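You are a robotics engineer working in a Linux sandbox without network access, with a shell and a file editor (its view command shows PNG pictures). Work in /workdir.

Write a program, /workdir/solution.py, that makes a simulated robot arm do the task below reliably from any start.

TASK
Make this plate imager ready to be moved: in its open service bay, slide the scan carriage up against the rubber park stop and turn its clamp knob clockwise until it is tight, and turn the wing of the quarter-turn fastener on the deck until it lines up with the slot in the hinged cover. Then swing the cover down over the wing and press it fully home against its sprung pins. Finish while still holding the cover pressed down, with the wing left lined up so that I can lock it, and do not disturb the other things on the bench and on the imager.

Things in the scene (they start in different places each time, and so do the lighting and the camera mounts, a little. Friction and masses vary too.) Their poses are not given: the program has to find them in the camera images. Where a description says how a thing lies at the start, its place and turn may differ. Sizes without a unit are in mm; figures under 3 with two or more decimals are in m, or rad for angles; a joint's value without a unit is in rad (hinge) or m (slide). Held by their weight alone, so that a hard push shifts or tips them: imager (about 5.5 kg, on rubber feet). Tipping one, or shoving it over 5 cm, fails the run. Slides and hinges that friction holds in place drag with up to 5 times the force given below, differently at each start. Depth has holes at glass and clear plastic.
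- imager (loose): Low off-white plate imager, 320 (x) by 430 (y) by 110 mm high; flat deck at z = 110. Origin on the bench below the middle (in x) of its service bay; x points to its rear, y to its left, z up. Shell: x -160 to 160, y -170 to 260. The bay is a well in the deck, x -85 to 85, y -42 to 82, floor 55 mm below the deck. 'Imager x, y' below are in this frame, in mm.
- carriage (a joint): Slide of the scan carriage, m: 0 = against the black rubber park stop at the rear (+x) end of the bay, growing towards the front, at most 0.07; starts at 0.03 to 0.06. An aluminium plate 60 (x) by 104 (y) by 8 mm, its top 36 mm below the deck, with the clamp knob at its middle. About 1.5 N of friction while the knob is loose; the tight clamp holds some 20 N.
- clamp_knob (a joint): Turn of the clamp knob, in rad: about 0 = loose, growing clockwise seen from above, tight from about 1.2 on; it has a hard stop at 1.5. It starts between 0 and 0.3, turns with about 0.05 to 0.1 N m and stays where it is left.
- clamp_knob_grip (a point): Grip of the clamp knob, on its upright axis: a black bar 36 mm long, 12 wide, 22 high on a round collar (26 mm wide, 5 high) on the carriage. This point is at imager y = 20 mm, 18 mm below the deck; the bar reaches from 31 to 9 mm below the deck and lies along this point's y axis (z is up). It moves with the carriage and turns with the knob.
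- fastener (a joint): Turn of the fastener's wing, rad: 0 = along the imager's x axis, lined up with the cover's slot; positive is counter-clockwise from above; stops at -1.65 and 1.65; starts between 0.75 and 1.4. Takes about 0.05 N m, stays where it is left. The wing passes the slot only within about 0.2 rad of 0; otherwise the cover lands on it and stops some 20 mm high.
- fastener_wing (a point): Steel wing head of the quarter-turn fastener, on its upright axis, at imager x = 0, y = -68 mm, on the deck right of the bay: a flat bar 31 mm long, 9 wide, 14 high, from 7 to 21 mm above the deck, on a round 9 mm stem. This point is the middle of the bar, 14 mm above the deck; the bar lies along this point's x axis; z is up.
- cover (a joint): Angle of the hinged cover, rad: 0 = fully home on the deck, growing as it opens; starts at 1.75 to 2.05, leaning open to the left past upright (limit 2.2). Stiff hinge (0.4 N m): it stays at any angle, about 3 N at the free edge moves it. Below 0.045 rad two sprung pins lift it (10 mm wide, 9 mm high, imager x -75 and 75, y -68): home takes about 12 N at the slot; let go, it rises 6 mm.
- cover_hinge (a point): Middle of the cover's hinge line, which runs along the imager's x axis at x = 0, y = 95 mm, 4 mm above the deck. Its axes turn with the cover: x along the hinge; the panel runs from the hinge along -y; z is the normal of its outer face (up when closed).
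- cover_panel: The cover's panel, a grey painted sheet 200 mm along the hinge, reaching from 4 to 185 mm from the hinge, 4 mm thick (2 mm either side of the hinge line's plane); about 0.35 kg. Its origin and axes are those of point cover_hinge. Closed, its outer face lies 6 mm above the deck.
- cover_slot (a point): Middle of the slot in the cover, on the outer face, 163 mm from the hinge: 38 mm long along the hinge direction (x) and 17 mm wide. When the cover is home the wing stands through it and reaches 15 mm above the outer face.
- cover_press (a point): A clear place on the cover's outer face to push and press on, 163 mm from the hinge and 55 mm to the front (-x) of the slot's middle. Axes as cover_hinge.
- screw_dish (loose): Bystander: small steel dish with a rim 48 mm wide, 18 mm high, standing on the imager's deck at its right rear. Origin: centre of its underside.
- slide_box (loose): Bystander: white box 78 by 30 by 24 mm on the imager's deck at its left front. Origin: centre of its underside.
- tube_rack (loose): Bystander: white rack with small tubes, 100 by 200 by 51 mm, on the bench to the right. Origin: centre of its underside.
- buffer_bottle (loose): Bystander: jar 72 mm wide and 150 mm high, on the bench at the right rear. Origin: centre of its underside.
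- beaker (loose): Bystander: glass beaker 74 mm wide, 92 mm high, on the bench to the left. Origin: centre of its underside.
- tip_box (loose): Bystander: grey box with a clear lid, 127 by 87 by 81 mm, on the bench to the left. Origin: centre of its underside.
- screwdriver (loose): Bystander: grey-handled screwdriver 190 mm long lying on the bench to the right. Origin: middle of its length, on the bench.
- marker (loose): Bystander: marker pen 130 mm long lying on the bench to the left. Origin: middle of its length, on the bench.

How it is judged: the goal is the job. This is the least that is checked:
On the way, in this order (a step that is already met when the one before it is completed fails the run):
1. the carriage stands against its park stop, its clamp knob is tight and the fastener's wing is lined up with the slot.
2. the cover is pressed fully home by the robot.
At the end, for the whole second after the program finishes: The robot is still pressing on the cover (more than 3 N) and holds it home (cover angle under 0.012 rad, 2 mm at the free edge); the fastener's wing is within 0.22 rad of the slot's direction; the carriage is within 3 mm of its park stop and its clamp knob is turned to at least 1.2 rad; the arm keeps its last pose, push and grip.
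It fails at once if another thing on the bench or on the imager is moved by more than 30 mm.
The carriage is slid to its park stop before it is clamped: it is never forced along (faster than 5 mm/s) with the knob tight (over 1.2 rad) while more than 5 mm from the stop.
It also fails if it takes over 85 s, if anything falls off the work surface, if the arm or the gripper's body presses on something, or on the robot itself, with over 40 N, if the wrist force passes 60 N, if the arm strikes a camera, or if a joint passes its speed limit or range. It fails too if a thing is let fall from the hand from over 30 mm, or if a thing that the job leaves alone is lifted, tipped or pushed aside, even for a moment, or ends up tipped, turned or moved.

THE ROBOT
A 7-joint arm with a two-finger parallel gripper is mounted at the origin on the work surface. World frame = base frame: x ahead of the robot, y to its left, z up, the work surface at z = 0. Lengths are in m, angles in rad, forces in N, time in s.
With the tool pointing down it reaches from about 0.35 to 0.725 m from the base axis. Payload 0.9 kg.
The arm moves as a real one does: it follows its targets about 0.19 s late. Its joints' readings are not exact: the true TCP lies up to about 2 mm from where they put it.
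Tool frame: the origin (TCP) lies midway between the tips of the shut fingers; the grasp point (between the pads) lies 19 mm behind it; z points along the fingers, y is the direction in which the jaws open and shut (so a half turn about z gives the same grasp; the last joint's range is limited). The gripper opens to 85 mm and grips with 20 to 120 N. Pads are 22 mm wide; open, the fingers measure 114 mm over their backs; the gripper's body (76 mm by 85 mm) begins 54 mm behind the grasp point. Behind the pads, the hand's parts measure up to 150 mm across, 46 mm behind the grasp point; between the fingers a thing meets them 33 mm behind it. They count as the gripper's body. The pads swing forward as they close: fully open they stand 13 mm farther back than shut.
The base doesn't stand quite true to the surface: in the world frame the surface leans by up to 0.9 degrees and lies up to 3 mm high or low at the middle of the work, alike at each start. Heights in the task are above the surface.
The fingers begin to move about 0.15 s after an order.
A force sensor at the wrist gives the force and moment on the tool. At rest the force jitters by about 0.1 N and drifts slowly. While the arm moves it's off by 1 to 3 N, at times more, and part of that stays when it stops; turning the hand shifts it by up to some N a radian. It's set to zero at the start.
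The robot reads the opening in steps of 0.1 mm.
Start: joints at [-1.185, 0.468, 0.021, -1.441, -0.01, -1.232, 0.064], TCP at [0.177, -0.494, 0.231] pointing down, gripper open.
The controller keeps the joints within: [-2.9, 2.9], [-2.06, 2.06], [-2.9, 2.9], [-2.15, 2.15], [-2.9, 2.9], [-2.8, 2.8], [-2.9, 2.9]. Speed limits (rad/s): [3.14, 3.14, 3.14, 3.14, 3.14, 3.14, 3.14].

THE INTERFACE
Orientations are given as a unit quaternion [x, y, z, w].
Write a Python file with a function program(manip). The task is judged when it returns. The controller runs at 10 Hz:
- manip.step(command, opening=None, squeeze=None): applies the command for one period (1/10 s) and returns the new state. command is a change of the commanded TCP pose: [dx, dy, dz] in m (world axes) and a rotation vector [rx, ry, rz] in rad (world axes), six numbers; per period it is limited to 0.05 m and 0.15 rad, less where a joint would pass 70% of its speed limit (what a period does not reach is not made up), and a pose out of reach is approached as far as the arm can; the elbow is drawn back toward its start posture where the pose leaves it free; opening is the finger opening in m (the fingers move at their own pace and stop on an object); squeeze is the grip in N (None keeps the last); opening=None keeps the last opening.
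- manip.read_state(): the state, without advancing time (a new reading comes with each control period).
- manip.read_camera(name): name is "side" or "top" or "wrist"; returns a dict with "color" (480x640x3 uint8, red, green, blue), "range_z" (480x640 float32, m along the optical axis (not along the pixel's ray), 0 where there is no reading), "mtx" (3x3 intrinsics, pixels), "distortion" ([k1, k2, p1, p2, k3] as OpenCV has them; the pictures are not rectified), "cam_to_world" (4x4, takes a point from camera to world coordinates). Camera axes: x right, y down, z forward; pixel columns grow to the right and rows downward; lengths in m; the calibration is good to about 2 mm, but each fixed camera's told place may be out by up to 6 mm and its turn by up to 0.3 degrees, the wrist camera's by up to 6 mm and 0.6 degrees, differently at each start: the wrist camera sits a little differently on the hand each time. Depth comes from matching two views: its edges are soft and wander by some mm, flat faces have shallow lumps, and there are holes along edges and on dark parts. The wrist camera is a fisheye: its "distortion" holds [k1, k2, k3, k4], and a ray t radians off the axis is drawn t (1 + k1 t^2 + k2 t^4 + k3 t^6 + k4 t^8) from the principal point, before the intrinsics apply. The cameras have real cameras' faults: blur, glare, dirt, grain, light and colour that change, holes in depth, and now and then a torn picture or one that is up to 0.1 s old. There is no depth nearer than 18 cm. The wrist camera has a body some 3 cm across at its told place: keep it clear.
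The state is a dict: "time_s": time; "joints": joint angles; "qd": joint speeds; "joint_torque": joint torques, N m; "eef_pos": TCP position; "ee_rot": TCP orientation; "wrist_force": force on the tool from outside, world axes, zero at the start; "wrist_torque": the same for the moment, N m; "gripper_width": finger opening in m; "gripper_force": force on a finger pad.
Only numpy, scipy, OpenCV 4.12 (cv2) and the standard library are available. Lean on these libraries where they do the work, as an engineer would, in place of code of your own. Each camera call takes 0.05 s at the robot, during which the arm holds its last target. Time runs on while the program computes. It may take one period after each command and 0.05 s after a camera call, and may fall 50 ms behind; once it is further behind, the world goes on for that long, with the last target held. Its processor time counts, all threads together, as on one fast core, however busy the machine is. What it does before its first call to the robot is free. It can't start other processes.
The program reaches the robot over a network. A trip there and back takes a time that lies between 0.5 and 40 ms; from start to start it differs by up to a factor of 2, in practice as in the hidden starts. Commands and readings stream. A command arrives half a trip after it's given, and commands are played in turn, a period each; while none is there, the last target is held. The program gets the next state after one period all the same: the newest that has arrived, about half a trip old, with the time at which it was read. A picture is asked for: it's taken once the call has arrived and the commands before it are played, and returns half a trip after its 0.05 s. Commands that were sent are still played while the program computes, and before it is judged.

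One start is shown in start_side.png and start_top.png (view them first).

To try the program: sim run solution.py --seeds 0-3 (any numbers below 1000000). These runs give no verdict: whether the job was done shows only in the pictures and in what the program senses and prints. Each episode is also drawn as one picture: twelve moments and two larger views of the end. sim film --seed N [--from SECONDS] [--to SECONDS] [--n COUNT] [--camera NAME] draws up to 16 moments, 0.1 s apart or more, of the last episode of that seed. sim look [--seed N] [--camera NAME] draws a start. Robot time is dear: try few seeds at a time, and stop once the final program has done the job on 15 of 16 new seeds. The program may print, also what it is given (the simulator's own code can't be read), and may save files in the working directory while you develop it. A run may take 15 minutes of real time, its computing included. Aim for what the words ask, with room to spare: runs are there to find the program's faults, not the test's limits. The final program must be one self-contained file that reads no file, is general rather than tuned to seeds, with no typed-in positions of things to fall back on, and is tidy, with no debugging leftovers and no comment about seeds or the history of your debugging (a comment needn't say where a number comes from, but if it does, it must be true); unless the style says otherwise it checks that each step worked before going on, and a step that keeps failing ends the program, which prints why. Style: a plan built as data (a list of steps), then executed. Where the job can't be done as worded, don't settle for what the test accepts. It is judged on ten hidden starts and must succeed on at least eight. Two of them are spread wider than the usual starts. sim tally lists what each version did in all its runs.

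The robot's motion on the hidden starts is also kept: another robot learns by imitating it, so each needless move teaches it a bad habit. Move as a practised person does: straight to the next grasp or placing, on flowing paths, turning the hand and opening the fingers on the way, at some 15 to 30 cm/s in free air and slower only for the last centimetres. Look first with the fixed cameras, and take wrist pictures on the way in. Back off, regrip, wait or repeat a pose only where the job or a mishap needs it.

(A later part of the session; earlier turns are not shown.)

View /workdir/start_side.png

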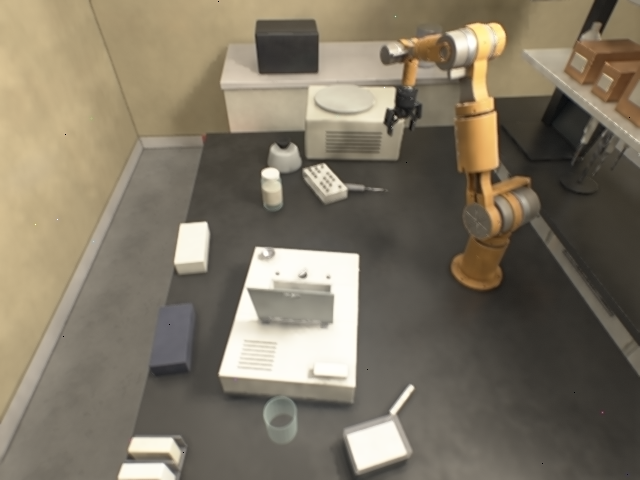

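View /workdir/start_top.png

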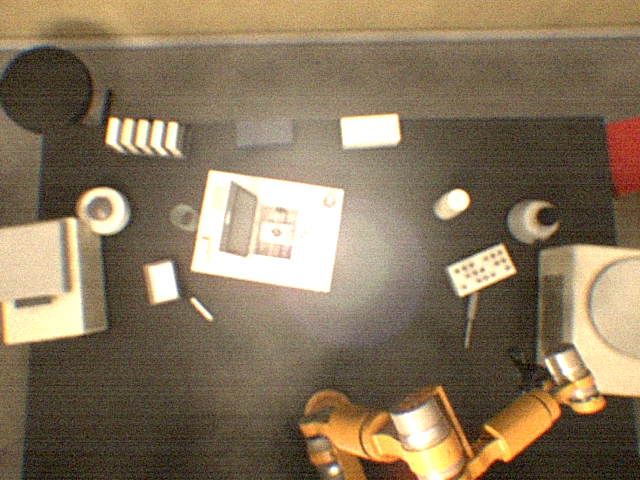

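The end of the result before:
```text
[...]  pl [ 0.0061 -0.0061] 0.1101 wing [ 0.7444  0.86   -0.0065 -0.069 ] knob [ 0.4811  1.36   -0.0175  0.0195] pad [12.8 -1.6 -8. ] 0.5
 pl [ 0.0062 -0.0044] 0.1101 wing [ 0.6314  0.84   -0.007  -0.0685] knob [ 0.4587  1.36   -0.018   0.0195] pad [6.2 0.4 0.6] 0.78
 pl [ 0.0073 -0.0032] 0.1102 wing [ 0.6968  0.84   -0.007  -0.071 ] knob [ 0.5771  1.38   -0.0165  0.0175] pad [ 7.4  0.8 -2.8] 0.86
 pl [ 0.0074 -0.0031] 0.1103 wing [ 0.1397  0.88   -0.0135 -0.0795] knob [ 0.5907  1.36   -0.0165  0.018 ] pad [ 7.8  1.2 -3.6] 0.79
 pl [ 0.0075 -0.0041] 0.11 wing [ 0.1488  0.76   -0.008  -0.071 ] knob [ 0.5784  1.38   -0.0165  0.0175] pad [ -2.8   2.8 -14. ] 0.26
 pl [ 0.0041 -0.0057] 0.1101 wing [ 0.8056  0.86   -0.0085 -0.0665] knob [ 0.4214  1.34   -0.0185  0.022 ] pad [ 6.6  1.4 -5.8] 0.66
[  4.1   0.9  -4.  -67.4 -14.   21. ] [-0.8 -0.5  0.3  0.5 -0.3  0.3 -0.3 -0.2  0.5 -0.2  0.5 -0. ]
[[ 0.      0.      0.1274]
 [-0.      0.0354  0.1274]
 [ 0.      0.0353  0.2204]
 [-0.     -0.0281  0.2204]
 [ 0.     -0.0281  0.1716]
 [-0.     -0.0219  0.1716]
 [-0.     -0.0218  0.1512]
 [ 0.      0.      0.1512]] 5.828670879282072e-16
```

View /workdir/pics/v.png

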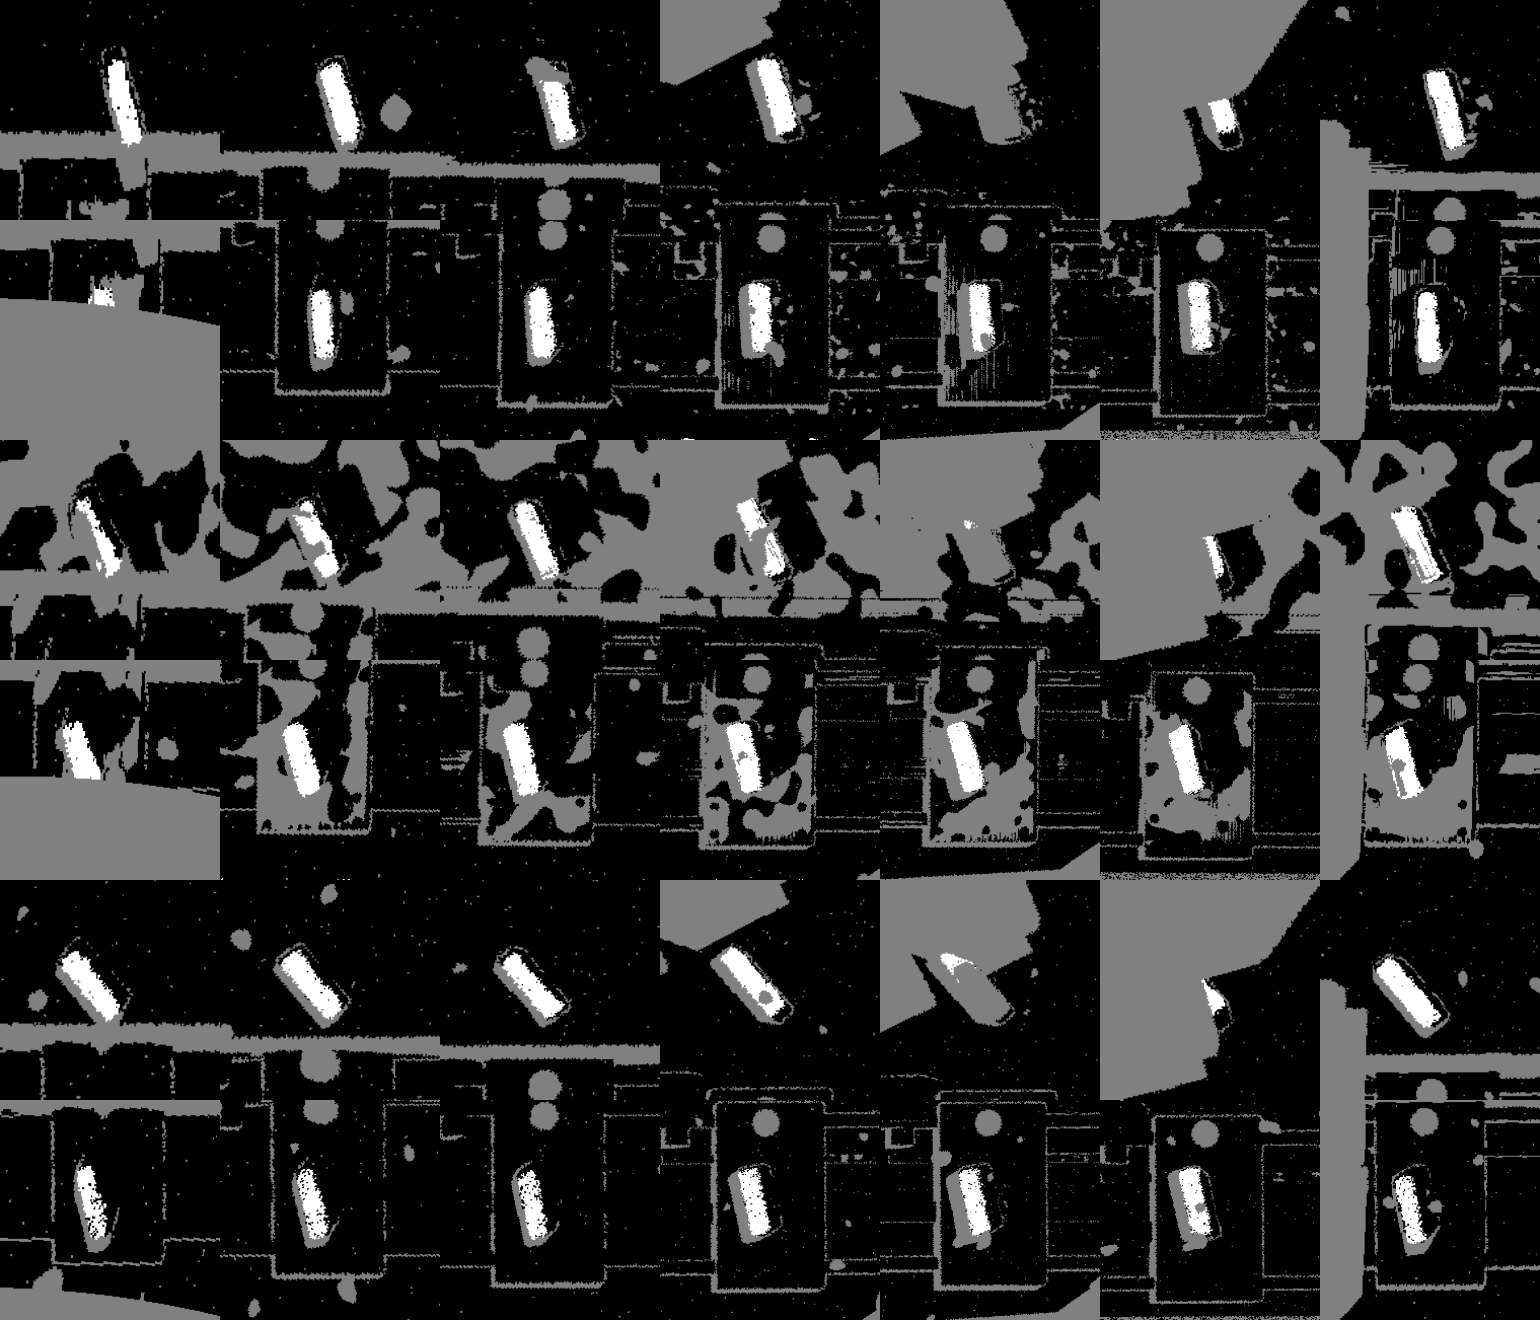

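```bash
cd /workdir; cat > solution.py <<'E'
"""Make the plate imager ready to be moved.

The fixed cameras find the imager and its cover; the wrist camera finds the wing and the knob;
the wrist force finds the park stop, the knob's hard stop and the cover's home position.

Lengths are in m. Unless said otherwise, places are in the deck frame: the imager's axes, with
the origin on the deck. A hand pose is (x, y, z, heading, lean): the TCP, the direction of the
hand's camera side, and how far the hand leans away from that side.
"""
from collections import namedtuple

import cv2
import numpy as np
from scipy.ndimage import uniform_filter1d
from scipy.spatial.transform import Rotation

# The imager. A bar is a grip seen from above: its size and the height of its top face.
Bar = namedtuple("Bar", "name length width top")
WING = Bar("wing", 0.031, 0.009, 0.021)
KNOB = Bar("knob", 0.036, 0.012, -0.009)
DECK_HEIGHT = 0.110
DECK_SIZE = np.array([0.320, 0.430])
DECK_MIDDLE_Y = 0.045
WING_AXIS = np.array([0.0, -0.068, 0.0])
KNOB_Y = 0.020
KNOB_PARKED_X = 0.037
KNOB_HARD_STOP = 1.5
HINGE_Y, HINGE_Z = 0.095, 0.004
COVER_REACH, COVER_HALF_THICKNESS = 0.185, 0.002
PRESS_X, PRESS_RADIUS = -0.055, 0.163
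PINS_ANGLE, PINS_FORCE = 0.045, 12.0

# The hand.
PAD_WIDTH, PAD_THICKNESS, PAD_LENGTH = 0.022, 0.007, 0.0375
PAD_SETBACK = 0.004
OPENING = 0.032
SQUEEZE = 50.0
WING_TIP_Z, KNOB_TIP_Z = 0.008, -0.024
KNOB_LEAN = 0.2                  # keeps the wrist camera off the open cover
COVER_LEAN = 0.35                # gives the reach to pass over the cover's top edge
LOOK_Z = 0.080                   # the wing is still beyond the wrist camera's nearest depth

# Motion.
PERIOD = 0.1
FAST, NEAR, SLOW = 0.28, 0.14, 0.07
TURN_RATE = 1.2
COMPLIANCE = 4e-5                # m per period and N
MAX_FORCE = 40.0
ATTEMPTS = 3


class StepFailed(Exception):
    """A step's own check found that it had not worked."""


def require(condition, reason):
    if not condition:
        raise StepFailed(reason)


def transform(rotation, position):
    matrix = np.eye(4)
    matrix[:3, :3], matrix[:3, 3] = rotation.as_matrix(), position
    return matrix


def apply(matrix, points):
    return points @ matrix[:3, :3].T + matrix[:3, 3]


def tool_to_world(state):
    return transform(Rotation.from_quat(state["ee_rot"]), state["eef_pos"])


# ---------------------------------------------------------------- fixed cameras

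def point_cloud(picture, stride=2):
    """World points of a fixed camera's picture, NaN where there is no depth."""
    depth = picture["range_z"][::stride, ::stride]
    rows, columns = np.indices(depth.shape) * float(stride)
    rays = cv2.undistortPoints(np.dstack([columns, rows]).reshape(-1, 1, 2),
                               np.asarray(picture["mtx"]), np.asarray(picture["distortion"]))
    depth = np.where(depth > 0, depth, np.nan)[..., None]
    points = np.dstack([rays.reshape(*rows.shape, 2) * depth, depth])
    return apply(np.asarray(picture["cam_to_world"]), points)


def find_deck(picture):
    """The deck frame, from the one patch at deck height that has the deck's size and its bay."""
    points = point_cloud(picture, stride=1)
    level = np.abs(points[..., 2] - DECK_HEIGHT) < 0.025
    mask = cv2.morphologyEx(level.astype(np.uint8), cv2.MORPH_CLOSE, np.ones((3, 3)))
    mask = cv2.morphologyEx(mask, cv2.MORPH_OPEN, np.ones((5, 5)))
    _, labels, stats, _ = cv2.connectedComponentsWithStats(mask)
    for label in 1 + np.argsort(-stats[1:, cv2.CC_STAT_AREA])[:4]:
        patch = points[(labels == label) & level]
        middle, size, degrees = cv2.minAreaRect(patch[:, :2].astype(np.float32))
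        if np.abs(np.sort(size) - DECK_SIZE).max() > 0.025:
            continue
        yaw = np.radians(degrees + 90 * (size[0] > size[1]))
        if np.dot(middle, [np.cos(yaw), np.sin(yaw)]) < 0:
            yaw += np.pi
        turn = Rotation.from_euler("z", yaw)
        origin = np.r_[middle, np.median(patch[:, 2])] - turn.apply([0, DECK_MIDDLE_Y, 0])
        frame = transform(turn, origin)
        x, y, z = apply(np.linalg.inv(frame), points[::2, ::2].reshape(-1, 3)).T
        bay = z[(np.abs(x) < 0.07) & (np.abs(y) < 0.03)]
        if len(bay) and np.median(bay) < -0.02:
            return frame
    raise StepFailed("no deck with an open bay in the top picture")


def find_cover_angle(picture, frame):
    """The slope of the open cover's panel."""
    x, y, z = apply(np.linalg.inv(frame), point_cloud(picture).reshape(-1, 3)).T
    panel = (np.abs(x) < 0.08) & (np.abs(y - HINGE_Y - 0.04) < 0.08) & (z > 0.045) & (z < 0.15)
    require(panel.sum() > 40, "the open cover is not in the picture")
    dy, dz = cv2.fitLine(np.c_[y, z][panel].astype(np.float32), cv2.DIST_L1, 0, 1e-4, 1e-3)[:2, 0]
    angle = float(np.arctan2(dz, -dy) % np.pi)
    require(1.55 < angle < 2.3, f"the cover seems to stand at {angle:.2f} rad")
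    return angle


# ---------------------------------------------------------------- wrist camera

def fisheye_pixels(picture, points):
    """Pixels of camera-frame points, laid out as the points are."""
    rays = (points[..., :2] / points[..., 2:]).reshape(1, -1, 2)
    pixels = cv2.fisheye.distortPoints(rays, np.asarray(picture["mtx"]),
                                       np.asarray(picture["distortion"]))
    return pixels.reshape(*points.shape[:-1], 2).astype(np.float32)


def find_mount_error(picture, camera_to_tool, opening):
    """The camera's sideways offset from its told place on the hand (tool frame): the one that
    lays the outline of the two pads on the dark-to-bright edges of the picture."""
    x, inner, outer = PAD_WIDTH / 2, opening / 2, opening / 2 + PAD_THICKNESS
    outlines = ([(x, -outer, 0), (x, -inner, 0), (-x, -inner, 0), (-x, -inner, -PAD_LENGTH)],
                [(-x, inner, 0), (x, inner, 0), (x, outer, 0), (x, outer, -0.008)])
    tool_to_camera = np.linalg.inv(camera_to_tool)
    points, normals = [], []
    for corners in np.array(outlines) - [0, 0, PAD_SETBACK]:
        for start, end in zip(corners, corners[1:]):
            edge = apply(tool_to_camera, np.linspace(start, end, 12)[1:-1])
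            pixels = fisheye_pixels(picture, edge)
            du, dv = pixels[-1] - pixels[0]
            points.append(edge)
            normals.append(np.tile([dv, -du] / np.hypot(du, dv), (len(edge), 1)))
    points, normals = np.vstack(points), np.vstack(normals)

    grey = cv2.cvtColor(picture["color"], cv2.COLOR_RGB2GRAY).astype(np.float32)
    grey = cv2.GaussianBlur(cv2.log(grey + 10), (0, 0), 1.2)
    gradient = cv2.merge([cv2.Sobel(grey, -1, 1, 0), cv2.Sobel(grey, -1, 0, 1)])
    grid = np.mgrid[-1:1:25j, -1:1:25j, 0:1].reshape(3, -1).T
    best = np.zeros(3)
    for span in (0.011, 0.0015):
        offsets = best + span * grid
        shifted = points - (offsets @ camera_to_tool[:3, :3])[:, None]
        slopes = cv2.remap(gradient, fisheye_pixels(picture, shifted), None, cv2.INTER_LINEAR)
        scores = np.tanh((slopes * normals).sum(axis=2)).mean(axis=1)
        best = offsets[scores.argmax()]
    require(scores.max() > 0.3, "the pads' outline is not clear in the wrist picture")
    return best


def height_map(picture, camera_to_deck, middle, half_size, cell):
    """A level grid around `middle`: how far above it the thing seen through each cell lies."""
    x, y = np.meshgrid(*(np.arange(-round(h / cell), round(h / cell) + 1) * cell for h in half_size))
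    points = apply(np.linalg.inv(camera_to_deck), np.dstack([x, y, 0 * x]) + middle)
    depth = cv2.remap(picture["range_z"], fisheye_pixels(picture, points), None, cv2.INTER_NEAREST)
    depth = np.where(depth > 0, depth, np.nan)
    return (1 - depth / points[..., 2]) * (camera_to_deck[2, 3] - middle[2])


def find_deck_level(picture, camera_to_deck):
    """The height of the deck around the wing."""
    heights = height_map(picture, camera_to_deck, WING_AXIS - [0, 0.02, 0], (0.09, 0.035), 0.003)
    heights = heights[np.abs(heights) < 0.03]
    require(len(heights) > 50, "no depth on the deck in the wrist picture")
    return np.median(heights)


def find_bar(picture, camera_to_deck, bar, near, span, direction):
    """The foot (on the deck's level) and the direction of a bar that stands within `span` of
    `near` and within a right angle of `direction`. Holes in the depth count for nothing."""
    cell = 0.0005
    radius = bar.length / 2 + 0.002
    heights = height_map(picture, camera_to_deck, near + [0, 0, bar.top], np.add(span, radius), cell)
    evidence = (np.abs(heights) <= 0.005).astype(np.float32) - (heights < -0.005)
    y, x = (np.indices((2 * round(radius / cell) + 1,) * 2) - round(radius / cell)) * cell

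    def match(angle):
        along, across = x * np.cos(angle) + y * np.sin(angle), y * np.cos(angle) - x * np.sin(angle)
        outside = np.maximum(np.abs(along) - bar.length / 2, np.abs(across) - bar.width / 2)
        shape = np.clip(0.5 - outside / cell, 0, 1).astype(np.float32)
        return cv2.matchTemplate(evidence, shape / shape.sum(), cv2.TM_CCORR)

    rough = max(direction + np.linspace(-1.5, 1.5, 16), key=lambda angle: match(angle).max())
    angles = rough + np.linspace(-0.24, 0.24, 13)
    scores = np.array([match(angle) for angle in angles])
    require(scores.max() > 0.4, f"the {bar.name} is not clear in the wrist picture")
    turn, row, column = np.nonzero(scores > scores.max() - 0.04)
    shift = (np.array([column.mean(), row.mean()]) - (np.array(scores.shape[:0:-1]) - 1) / 2) * cell
    return near + np.r_[shift, 0], angles[turn].mean()


# ---------------------------------------------------------------- the arm

class Arm:
    """Commands hand poses in the deck frame and reads the state in it."""

    def __init__(self, manip, frame):
        self.manip, self.frame = manip, frame
        self.axes = Rotation.from_matrix(frame[:3, :3])
        self.state = manip.read_state()
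        self.rotation = Rotation.from_quat(self.state["ee_rot"])
        self.pose = np.r_[self.position, self.heading, 0.0]
        self.opening = None
        self.tare()

    @property
    def position(self):
        return self.axes.inv().apply(self.state["eef_pos"] - self.frame[:3, 3])

    @property
    def heading(self):
        x, y, _ = (self.axes.inv() * Rotation.from_quat(self.state["ee_rot"])).apply([1, 0, 0])
        return np.arctan2(y, x)

    @property
    def force(self):
        return self.axes.inv().apply(self.state["wrist_force"] - self.force_zero)

    @property
    def twist(self):
        """The moment about the upright axis through the TCP."""
        return self.state["wrist_torque"][2] - self.torque_zero[2]

    def tare(self):
        self.force_zero = np.array(self.state["wrist_force"])
        self.torque_zero = np.array(self.state["wrist_torque"])

    def command(self, pose):
        """One period toward `pose`."""
        pose = np.array(pose, float)
        rotation = self.axes * Rotation.from_euler("ZYX", [pose[3], -pose[4], np.pi])
        change = np.r_[self.axes.apply(pose[:3] - self.pose[:3]),
                       (rotation * self.rotation.inv()).as_rotvec()]
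        self.state = self.manip.step(change, opening=self.opening, squeeze=SQUEEZE)
        self.pose, self.rotation = pose, rotation

    def path(self, legs):
        """Poses, one a period, through `legs` of (pose, speed): from rest to rest, corners rounded."""
        poses = np.array([self.pose] + [pose for pose, _ in legs], float)
        moves = np.diff(poses, axis=0)
        durations = np.maximum(np.linalg.norm(moves[:, :3], axis=1) / [speed for _, speed in legs],
                               np.linalg.norm(moves[:, 3:], axis=1) / TURN_RATE)
        times = np.r_[0, np.cumsum(durations + 1e-6)]
        count = int(np.ceil(times[-1] / PERIOD))
        ticks = np.arange(-1, count + 2) * times[-1] / count
        samples = np.array([np.interp(ticks, times, column) for column in poses.T]).T
        return uniform_filter1d(samples, 4, axis=0, mode="nearest")[1:]

    def follow(self, poses, force_limit=15.0):
        for pose in poses:
            self.command(pose)
            require(np.linalg.norm(self.force) < force_limit, "the hand met something on its way")

    def give_way(self, wanted=(0, 0, 0), band=2.0):
        """A change of pose that eases the force on the hand toward `wanted`."""
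        require(np.linalg.norm(self.force) < MAX_FORCE, "too much force on the hand")
        excess = self.force - wanted
        return np.r_[COMPLIANCE * (excess - np.clip(excess, -band, band)), 0, 0]

    def turn_to(self, heading, wanted=(0, 0, 0), twist_limit=np.inf):
        """Turns the gripped bar about its own axis; stops early at `twist_limit`."""
        target = np.r_[self.pose[:3], heading, self.pose[4]]
        for pose in self.path([(target, SLOW)]):
            self.command(np.r_[self.pose[:3], pose[3:]] + self.give_way(wanted))
            if abs(self.twist) > twist_limit:
                return

    def holds(self, bar):
        return abs(self.state["gripper_width"] - bar.width) < 0.003

    def grip(self, bar):
        """Shuts the fingers on `bar`, the hand giving way to it."""
        self.opening = 0.0
        for _ in range(12):
            self.command(self.pose + self.give_way())
            if self.holds(bar) and self.state["gripper_force"] > SQUEEZE / 3:
                return
        raise StepFailed(f"the fingers did not shut on the {bar.name}")

    def release(self):
        self.opening = OPENING
        for _ in range(8):
            if self.state["gripper_width"] > OPENING / 2:
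                return
            self.command(self.pose)


# ---------------------------------------------------------------- the job

class Job:
    """The steps, and what they have learnt about the scene."""

    def __init__(self, manip):
        self.manip = manip
        self.arm = None
        self.camera_to_tool = None      # as told
        self.mount_error = None
        self.origin = np.zeros(3)       # the imager's true origin in the deck frame
        self.wing_angle = None
        self.knob_x = None
        self.knob_turn = None
        self.cover_angle = None
        self.swing_force = 0.0

    def pose(self, x, y, z, heading, lean=0.0):
        return np.r_[self.origin + [x, y, z], heading, lean]

    def wing_pose(self, z, heading):
        return self.pose(*WING_AXIS[:2], z, heading)

    def knob_pose(self, z):
        return self.pose(self.knob_x, KNOB_Y, z, np.pi / 2 - self.knob_turn, KNOB_LEAN)

    def cover_pose(self, angle, behind=0.0):
        """The shut fingers against the cover's outer face, or its top edge while it leans open."""
        sin, cos = np.sin(angle), np.cos(angle)
        y = HINGE_Y - PRESS_RADIUS * cos + (COVER_HALF_THICKNESS + PAD_THICKNESS) * sin
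        y += (COVER_REACH - PRESS_RADIUS) * max(0, -cos) + behind
        z = HINGE_Z + PRESS_RADIUS * sin + COVER_HALF_THICKNESS * cos
        return self.pose(PRESS_X, y, z, 0.0, COVER_LEAN * np.clip(angle - 0.2, 0, 1))

    def read_bay(self, picture):
        """Measures the wing and the knob in a wrist picture; gives the imager's origin as seen."""
        correction = transform(Rotation.identity(), self.camera_to_tool[:3, :3].T @ self.mount_error)
        camera = np.linalg.inv(self.arm.frame) @ picture["cam_to_world"] @ correction
        near = np.r_[self.origin[:2], find_deck_level(picture, camera)] + WING_AXIS
        wing, wing_angle = find_bar(picture, camera, WING, near, (0.022, 0.022), 0.7)
        origin = wing - WING_AXIS
        knob, knob_angle = find_bar(picture, camera, KNOB, origin + [0, KNOB_Y, 0], (0.05, 0.004), 0.8)
        self.wing_angle = wing_angle
        self.knob_x, self.knob_turn = knob[0] - origin[0], np.pi / 2 - knob_angle
        return origin

    def find_imager(self):
        frame = find_deck(self.manip.read_camera("top"))
        self.cover_angle = find_cover_angle(self.manip.read_camera("side"), frame)
        camera_to_world = self.manip.read_camera("wrist")["cam_to_world"]
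        self.arm = Arm(self.manip, frame)
        self.camera_to_tool = np.linalg.inv(tool_to_world(self.arm.state)) @ camera_to_world

    def look_at_bay(self):
        arm = self.arm
        arm.opening = OPENING
        above = self.wing_pose(LOOK_Z, 1.07)
        arm.follow(arm.path([(above + [0, 0, 0.025, 0, 0], FAST), (above, NEAR)]))
        picture = self.manip.read_camera("wrist")
        self.mount_error = find_mount_error(picture, self.camera_to_tool, arm.state["gripper_width"])
        self.origin = self.read_bay(picture)

    def line_up_wing(self):
        arm = self.arm
        if abs(self.wing_angle) < 0.1:
            return
        arm.tare()
        arm.follow(arm.path([(self.wing_pose(WING.top + 0.012, self.wing_angle), NEAR),
                             (self.wing_pose(WING_TIP_Z, self.wing_angle), SLOW)]))
        arm.grip(WING)
        arm.turn_to(0.0)
        for _ in range(2):
            arm.command(arm.pose + arm.give_way())
        require(arm.holds(WING) and abs(arm.heading) < 0.08, "the wing did not turn with the hand")
        self.origin[:2] = arm.position[:2] - WING_AXIS[:2]
        arm.release()

    def grip_knob(self):
        arm = self.arm
        clear = self.origin[2] + WING.top + 0.02
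        arm.follow(arm.path([(np.r_[arm.pose[:2], max(clear, arm.pose[2]), arm.pose[3:]], NEAR),
                             (self.knob_pose(0.02), FAST),
                             (self.knob_pose(KNOB.top + 0.005), NEAR),
                             (self.knob_pose(KNOB_TIP_Z), SLOW)]))
        arm.tare()
        arm.grip(KNOB)

    def park_carriage(self):
        arm = self.arm
        if self.knob_turn > 0.6:
            arm.turn_to(np.pi / 2 - 0.3)
        parked_x = self.origin[0] + KNOB_PARKED_X
        drags = [0.0]
        for _ in range(60):
            gap = parked_x - arm.pose[0]
            drag = -arm.force[0]
            if parked_x - arm.position[0] > 0.008:
                drags.append(drag)
            elif drag > np.median(drags) + 6.0:
                break
            require(gap > -0.015 and drag < 20, "the carriage did not meet its stop where it should")
            change = arm.give_way()
            change[0] = np.clip(0.5 * gap, 0.001, min(SLOW * PERIOD, 0.003 * len(drags)))
            arm.command(arm.pose + change)
        require(arm.holds(KNOB), "the knob slipped from the fingers")

    def tighten_knob(self):
        arm = self.arm
        against_stop = (-7.0, 0, 0)
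        arm.turn_to(np.pi / 2 - KNOB_HARD_STOP + 0.08, against_stop, twist_limit=1.2)
        for _ in range(12):
            if arm.twist > 0.9:
                break
            arm.command(arm.pose + arm.give_way(against_stop) - [0, 0, 0, 0.025, 0])
        require(arm.holds(KNOB) and np.pi / 2 - arm.heading > 1.3, "the knob did not turn tight")
        arm.release()

    def reach_behind_cover(self):
        arm = self.arm
        behind = self.cover_pose(self.cover_angle, behind=0.025)
        edge_y = HINGE_Y - COVER_REACH * np.cos(self.cover_angle)
        edge_z = HINGE_Z + COVER_REACH * np.sin(self.cover_angle)
        over = self.origin[2] + edge_z + 0.028
        poses = arm.path([(np.r_[arm.pose[:2], self.origin[2] + 0.01, arm.pose[3:]], NEAR),
                          (self.pose(0.02, KNOB_Y, LOOK_Z, 0.0, KNOB_LEAN), FAST),
                          (self.pose(-0.03, edge_y - 0.06, edge_z + 0.01, 0.0, COVER_LEAN), FAST),
                          (np.r_[behind[0], self.origin[1] + edge_y - 0.02, over, behind[3:]], FAST),
                          (np.r_[behind[:2], over, behind[3:]], NEAR),
                          (behind, NEAR)])
        look = np.argmax(poses[:, 2] > self.origin[2] + LOOK_Z + 0.02) + 1
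        arm.follow(poses[:look], force_limit=25)
        arm.tare()
        self.read_bay(self.manip.read_camera("wrist"))
        arm.opening = 0.0
        arm.follow(poses[look:])

    def swing_cover(self):
        arm = self.arm
        arm.tare()
        angles = np.linspace(self.cover_angle, PINS_ANGLE + 0.02, 30)
        arm.follow(arm.path([(self.cover_pose(angle), NEAR if 0.25 < angle < self.cover_angle - 0.1 else SLOW)
                             for angle in angles]), force_limit=30)

    def press_cover_home(self):
        arm = self.arm
        for _ in range(40):
            push = arm.force[2]
            if push > 26:
                break
            arm.command(arm.pose - [0, 0, np.clip(1e-4 * (28 - push), 0, 0.002), 0, 0])
        for _ in range(5):
            arm.command(arm.pose)


Step = namedtuple("Step", "name action")

PLAN = [
    Step("find the imager", Job.find_imager),
    Step("look at the bay", Job.look_at_bay),
    Step("line up the wing", Job.line_up_wing),
    Step("grip the knob", Job.grip_knob),
    Step("park the carriage", Job.park_carriage),
    Step("tighten the knob", Job.tighten_knob),
    Step("reach behind the cover", Job.reach_behind_cover),
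    Step("swing the cover down", Job.swing_cover),
    Step("press the cover home", Job.press_cover_home),
]


def program(manip):
    job = Job(manip)
    for step in PLAN:
        try:
            step.action(job)
        except StepFailed as failure:
            print(f"Could not {step.name}: {failure}.")
            return
E
cat > dev/off.py <<'E'
import sys,glob,pickle,time;sys.path.insert(0,'.')
from solution import *
for f in sorted(glob.glob('data/g*'))+sorted(glob.glob('data/e_*')):
    d=pickle.load(open(f,'rb'));t=time.time()
    F=find_deck(d['top']);t1=time.time();a=find_cover_angle(d['side'],F);t2=time.time()
    try:b=find_cover_angle(d['top'],F)
    except Exception as e:b=0
    print(f,F[:3,3].round(4),np.arctan2(F[1,0],F[0,0]).round(3),round(a,3),round(b,3),round(t1-t,3),round(t2-t1,3))
    if 'pics' in d:
        j=Job(None);j.arm=type('A',(),dict(frame=F))
        p,s=d['pics'][0];j.camera_to_tool=np.linalg.inv(tool_to_world(s))@p['cam_to_world']
        for i in(2,3,4,7):
            p,s=d['pics'][i];t=time.time()
            j.mount_error=find_mount_error(p,j.camera_to_tool,s['gripper_width']);t1=time.time()
            o=j.read_bay(p)
            print('  ',(j.mount_error*1e3).round(1),(o*1e3).round(1),np.round([j.wing_angle,j.knob_x,j.knob_turn],4),round(t1-t,3),round(time.time()-t1,3))
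E
python3 dev/off.py
cat > dev/run.py <<'E'
import pickle,numpy as np,types,os,time
sol=types.ModuleType('sol');exec(open('/workdir/solution.py').read(),sol.__dict__)
class M:
    def __init__(s,m): s.m=m;s.log=[];s.pics=[];s.name='';s.job=None
    def read_state(s): return s.m.read_state()
    def read_camera(s,n):
        p=s.m.read_camera(n);s.pics.append((n,s.name,p,s.m.read_state()));return p
    def step(s,c,opening=None,squeeze=None):
        a=s.job.arm
        if s.log: s.log[-1].update(pose=a.pose.copy())
        st=s.m.step(c,opening=opening,squeeze=squeeze);a.state=st
        s.log.append(dict(name=s.name,st=st,pos=a.position,h=a.heading,f=a.force,tw=a.twist,pose=a.pose.copy(),origin=s.job.origin.copy()));return st
def program(manip):
    m=M(manip)
    def wrap(st):
        def f(job):
            m.job=job;m.name=st.name
            try: return st.action(job)
            finally:
                r=lambda v,k=1:None if v is None else np.round(np.array(v)*k,3 if k==1 else 1).tolist()
                print('%5.1f %-24s'%(manip.read_state()['time_s'],st.name),'o',r(job.origin,1e3),'wing',r(job.wing_angle),'knob',r(job.knob_x,1e3),r(job.knob_turn),'| pos',job.arm and r(job.arm.position-job.origin,1e3),job.arm and r(job.arm.heading),'f',job.arm and job.arm.force.round(1))
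        return st._replace(action=f)
    sol.PLAN[:]=[wrap(s) for s in sol.PLAN]
    if os.path.exists('/workdir/dev/inject.py'): exec(open('/workdir/dev/inject.py').read(),dict(sol=sol,np=np,m=m))
    try: sol.program(m)
    finally:
        j=m.job;F=j.arm.frame if j.arm else np.eye(4)
        tag='%d_%d'%(round(F[0,3]*100),round(F[1,3]*100))
        print('tag',tag,'yaw %.2f'%np.arctan2(F[1,0],F[0,0]),'cover',j.cover_angle,'mount',j.mount_error)
        pickle.dump(dict(log=m.log,pics=m.pics,frame=F,c2t=j.camera_to_tool),open('/workdir/data/r_%s.pkl'%tag,'wb'))
E
cat > dev/show.py <<'E'
import sys,pickle,numpy as np
np.set_printoptions(suppress=True,linewidth=200,formatter={'float':lambda x:'%6.1f'%x})
d=pickle.load(open('data/r_%s.pkl'%sys.argv[1],'rb'));n=None
for l in d['log']:
    if len(sys.argv)>2 and not any(k in l['name'] for k in sys.argv[2:]): continue
    if l['name']!=n: n=l['name'];print(n)
    s=l['st'];print('%5.2f'%s['time_s'],(l['pose'][:3]-l['origin'])*1e3,'%.3f'%l['pose'][3],(l['pos']-l['origin'])*1e3,'%.3f'%l['h'],l['f'],'%5.2f'%l['tw'],s['wrist_torque'][:2]*10,'w%.1f g%.0f'%(s['gripper_width']*1e3,s['gripper_force']))
E
```

```text
data/g0_867.pkl [ 0.5275 -0.0207  0.1135] -0.364 1.981 1.98 0.052 0.009
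data/g1_1199.pkl [0.6236 0.0559 0.1115] -0.252 1.776 1.744 0.048 0.009
data/g2_1202.pkl [0.5849 0.0223 0.1104] 0.125 1.818 1.808 0.03 0.009
data/g3_1200.pkl [ 0.4631 -0.1443  0.1101] -0.589 1.741 1.746 0.031 0.009
data/g4_1201.pkl [ 0.5367 -0.0662  0.0987] -0.59 1.792 1.799 0.032 0.008
Traceback (most recent call last):
  File "/workdir/dev/off.py", line 5, in <module>
    F=find_deck(d['top']);t1=time.time();a=find_cover_angle(d['side'],F);t2=time.time()
  File "/workdir/solution.py", line 110, in find_deck
    raise StepFailed("no deck with an open bay in the top picture")
solution.StepFailed: no deck with an open bay in the top picture
```

```bash
cd /workdir; cat > dev/v4.py <<'E'
import sys,glob,pickle,time;sys.path.insert(0,'.')
from solution import *
r=[]
for f in sorted(glob.glob('data/g*')):
    p=pickle.load(open(f,'rb'))['top'];P=point_cloud(p,1)
    h=cv2.applyColorMap(np.clip(np.nan_to_num(P[...,2])/0.2*255,0,255).astype(np.uint8),cv2.COLORMAP_TURBO);h[p['range_z']==0]=0;r.append(h)
cv2.imwrite('pics/v.png',np.vstack([np.hstack(r[:3]),np.hstack(r[3:])]))
E
python3 dev/v4.py
```

View /workdir/pics/v.png

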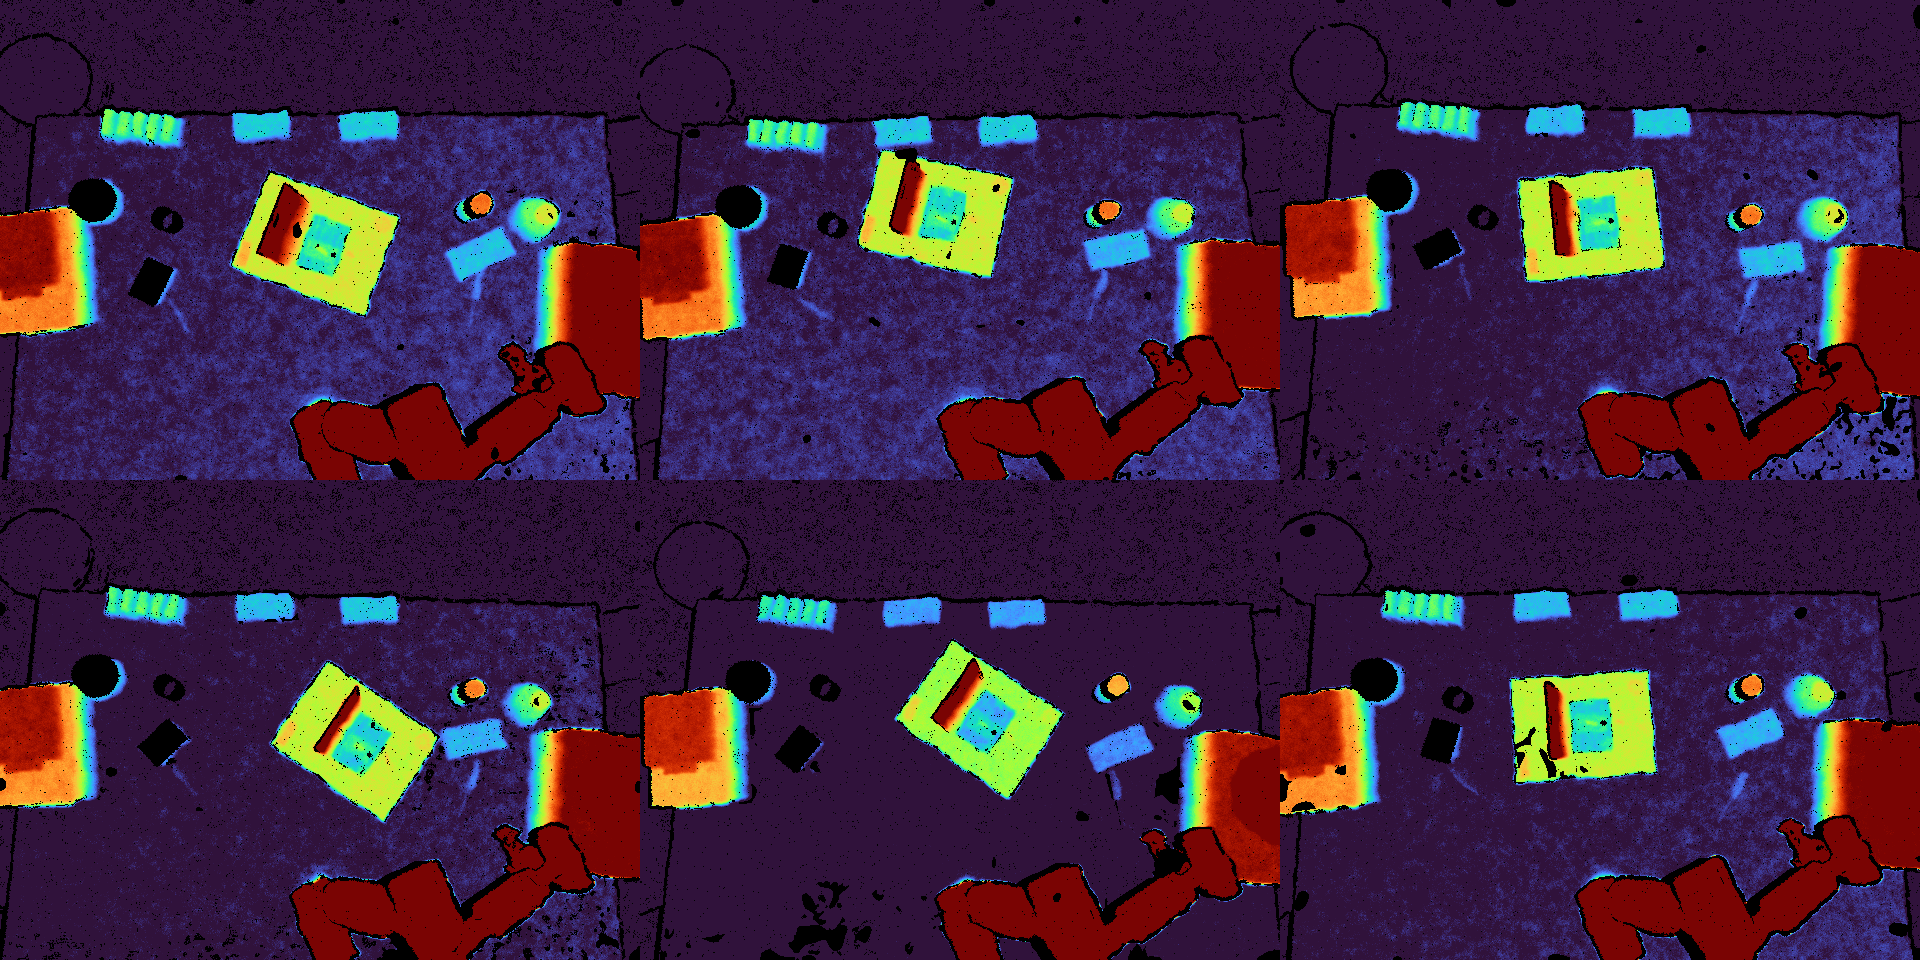

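```bash
cd /workdir; python3 - <<'E'
s=open('solution.py').read()
a=s.index('def find_deck(picture)');b=s.index('def find_cover_angle')
s=s[:a]+'''def deck_patches(points):
    """The larger patches of points at deck height, joined over ever wider holes in the depth."""
    raised = (points[..., 2] > DECK_HEIGHT - 0.025).astype(np.uint8)
    raised = cv2.morphologyEx(raised, cv2.MORPH_CLOSE, np.ones((3, 3)))
    raised = cv2.morphologyEx(raised, cv2.MORPH_OPEN, np.ones((5, 5)))
    level = (raised > 0) & (np.abs(points[..., 2] - DECK_HEIGHT) < 0.025)
    for bridge in (3, 11, 25):
        _, labels = cv2.connectedComponents(cv2.dilate(raised, np.ones((bridge, bridge))))
        for label in np.flatnonzero(np.bincount(labels[level]) > 2000):
            yield points[level & (labels == label)]


def find_deck(picture):
    """The deck frame, from the patch that has the deck's size and its bay."""
    points = point_cloud(picture, stride=1)
    for patch in deck_patches(points):
        middle, size, degrees = cv2.minAreaRect(patch[:, :2].astype(np.float32))
        if np.abs(np.sort(size) - DECK_SIZE).max() > 0.02:
            continue
        yaw = np.radians(degrees + 90 * (size[0] > size[1]))
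        if np.dot(middle, [np.cos(yaw), np.sin(yaw)]) < 0:
            yaw += np.pi
        turn = Rotation.from_euler("z", yaw)
        origin = np.r_[middle, np.median(patch[:, 2])] - turn.apply([0, DECK_MIDDLE_Y, 0])
        frame = transform(turn, origin)
        x, y, z = apply(np.linalg.inv(frame), points[::2, ::2].reshape(-1, 3)).T
        bay = z[(np.abs(x) < 0.07) & (np.abs(y) < 0.03)]
        if len(bay) and np.median(bay) < -0.02:
            return frame
    raise StepFailed("no deck with an open bay in the top picture")


'''+s[b:]
open('solution.py','w').write(s)
E
python3 dev/off.py && sim run dev/run.py --seeds 0
```

```text
data/g0_867.pkl [ 0.5275 -0.0207  0.1135] -0.364 1.981 1.98 0.036 0.01
data/g1_1199.pkl [0.6236 0.0559 0.1115] -0.252 1.776 1.744 0.032 0.009
data/g2_1202.pkl [0.5849 0.0223 0.1104] 0.125 1.818 1.808 0.032 0.009
data/g3_1200.pkl [ 0.4631 -0.1443  0.1101] -0.589 1.741 1.746 0.034 0.009
data/g4_1201.pkl [ 0.5367 -0.0662  0.0987] -0.59 1.792 1.799 0.037 0.01
data/g5_2203.pkl [0.5233 0.0194 0.1088] 0.052 1.764 1.745 0.032 0.01
data/e_255.pkl [0.6249 0.0556 0.1118] -0.251 1.757 1.757 0.045 0.009
   [10.  -1.5  0. ] [12.5  1.4 -0.7] [ 1.2967 -0.0155  0.0514] 0.006 0.026
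   [3.5 5.5 0. ] [ 9. -6. -1.] [ 1.2904 -0.0145  0.0944] 0.005 0.023
   [3.  5.1 0. ] [ 8.6 -6.  -1.1] [ 1.2832 -0.0146  0.0746] 0.005 0.023
   [ 8.9 -0.8  0. ] [15.6 -0.3 -1.5] [ 1.283  -0.0149  0.0608] 0.005 0.023
data/e_369.pkl [ 0.5272 -0.0201  0.1135] -0.371 1.977 1.962 0.033 0.008
   [ 1.7 -1.2  0. ] [-3.  -2.3  1. ] [ 1.145  -0.0172  0.2788] 0.005 0.023
   [ 5.1 -0.4  0. ] [-0.1 -0.3  0.5] [ 1.16   -0.017   0.2462] 0.005 0.023
   [ 4.6 -0.4  0. ] [-0.8 -0.4 -0.2] [ 1.1288 -0.0169  0.2276] 0.005 0.023
   [ 4.2 -0.4  0. ] [ 0.2 -1.6 -0.7] [ 1.1672 -0.0165  0.2859] 0.005 0.023
data/e_587.pkl [ 0.4645 -0.1436  0.1103] -0.588 1.755 1.763 0.032 0.008
Traceback (most recent call last):
  File "/workdir/dev/off.py", line 14, in <module>
    j.mount_error=find_mount_error(p,j.camera_to_tool,s['gripper_width']);t1=time.time()
                  ~~~~~~~~~~~~~~~~^^^^^^^^^^^^^^^^^^^^^^^^^^^^^^^^^^^^^^^
  File "/workdir/solution.py", line 169, in find_mount_error
    require(scores.max() > 0.3, "the pads' outline is not clear in the wrist picture")
    ~~~~~~~^^^^^^^^^^^^^^^^^^^^^^^^^^^^^^^^^^^^^^^^^^^^^^^^^^^^^^^^^^^^^^^^^^^^^^^^^^^
  File "/workdir/solution.py", line 58, in require
    raise StepFailed(reason)
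solution.StepFailed: the pads' outline is not clear in the wrist picture
```

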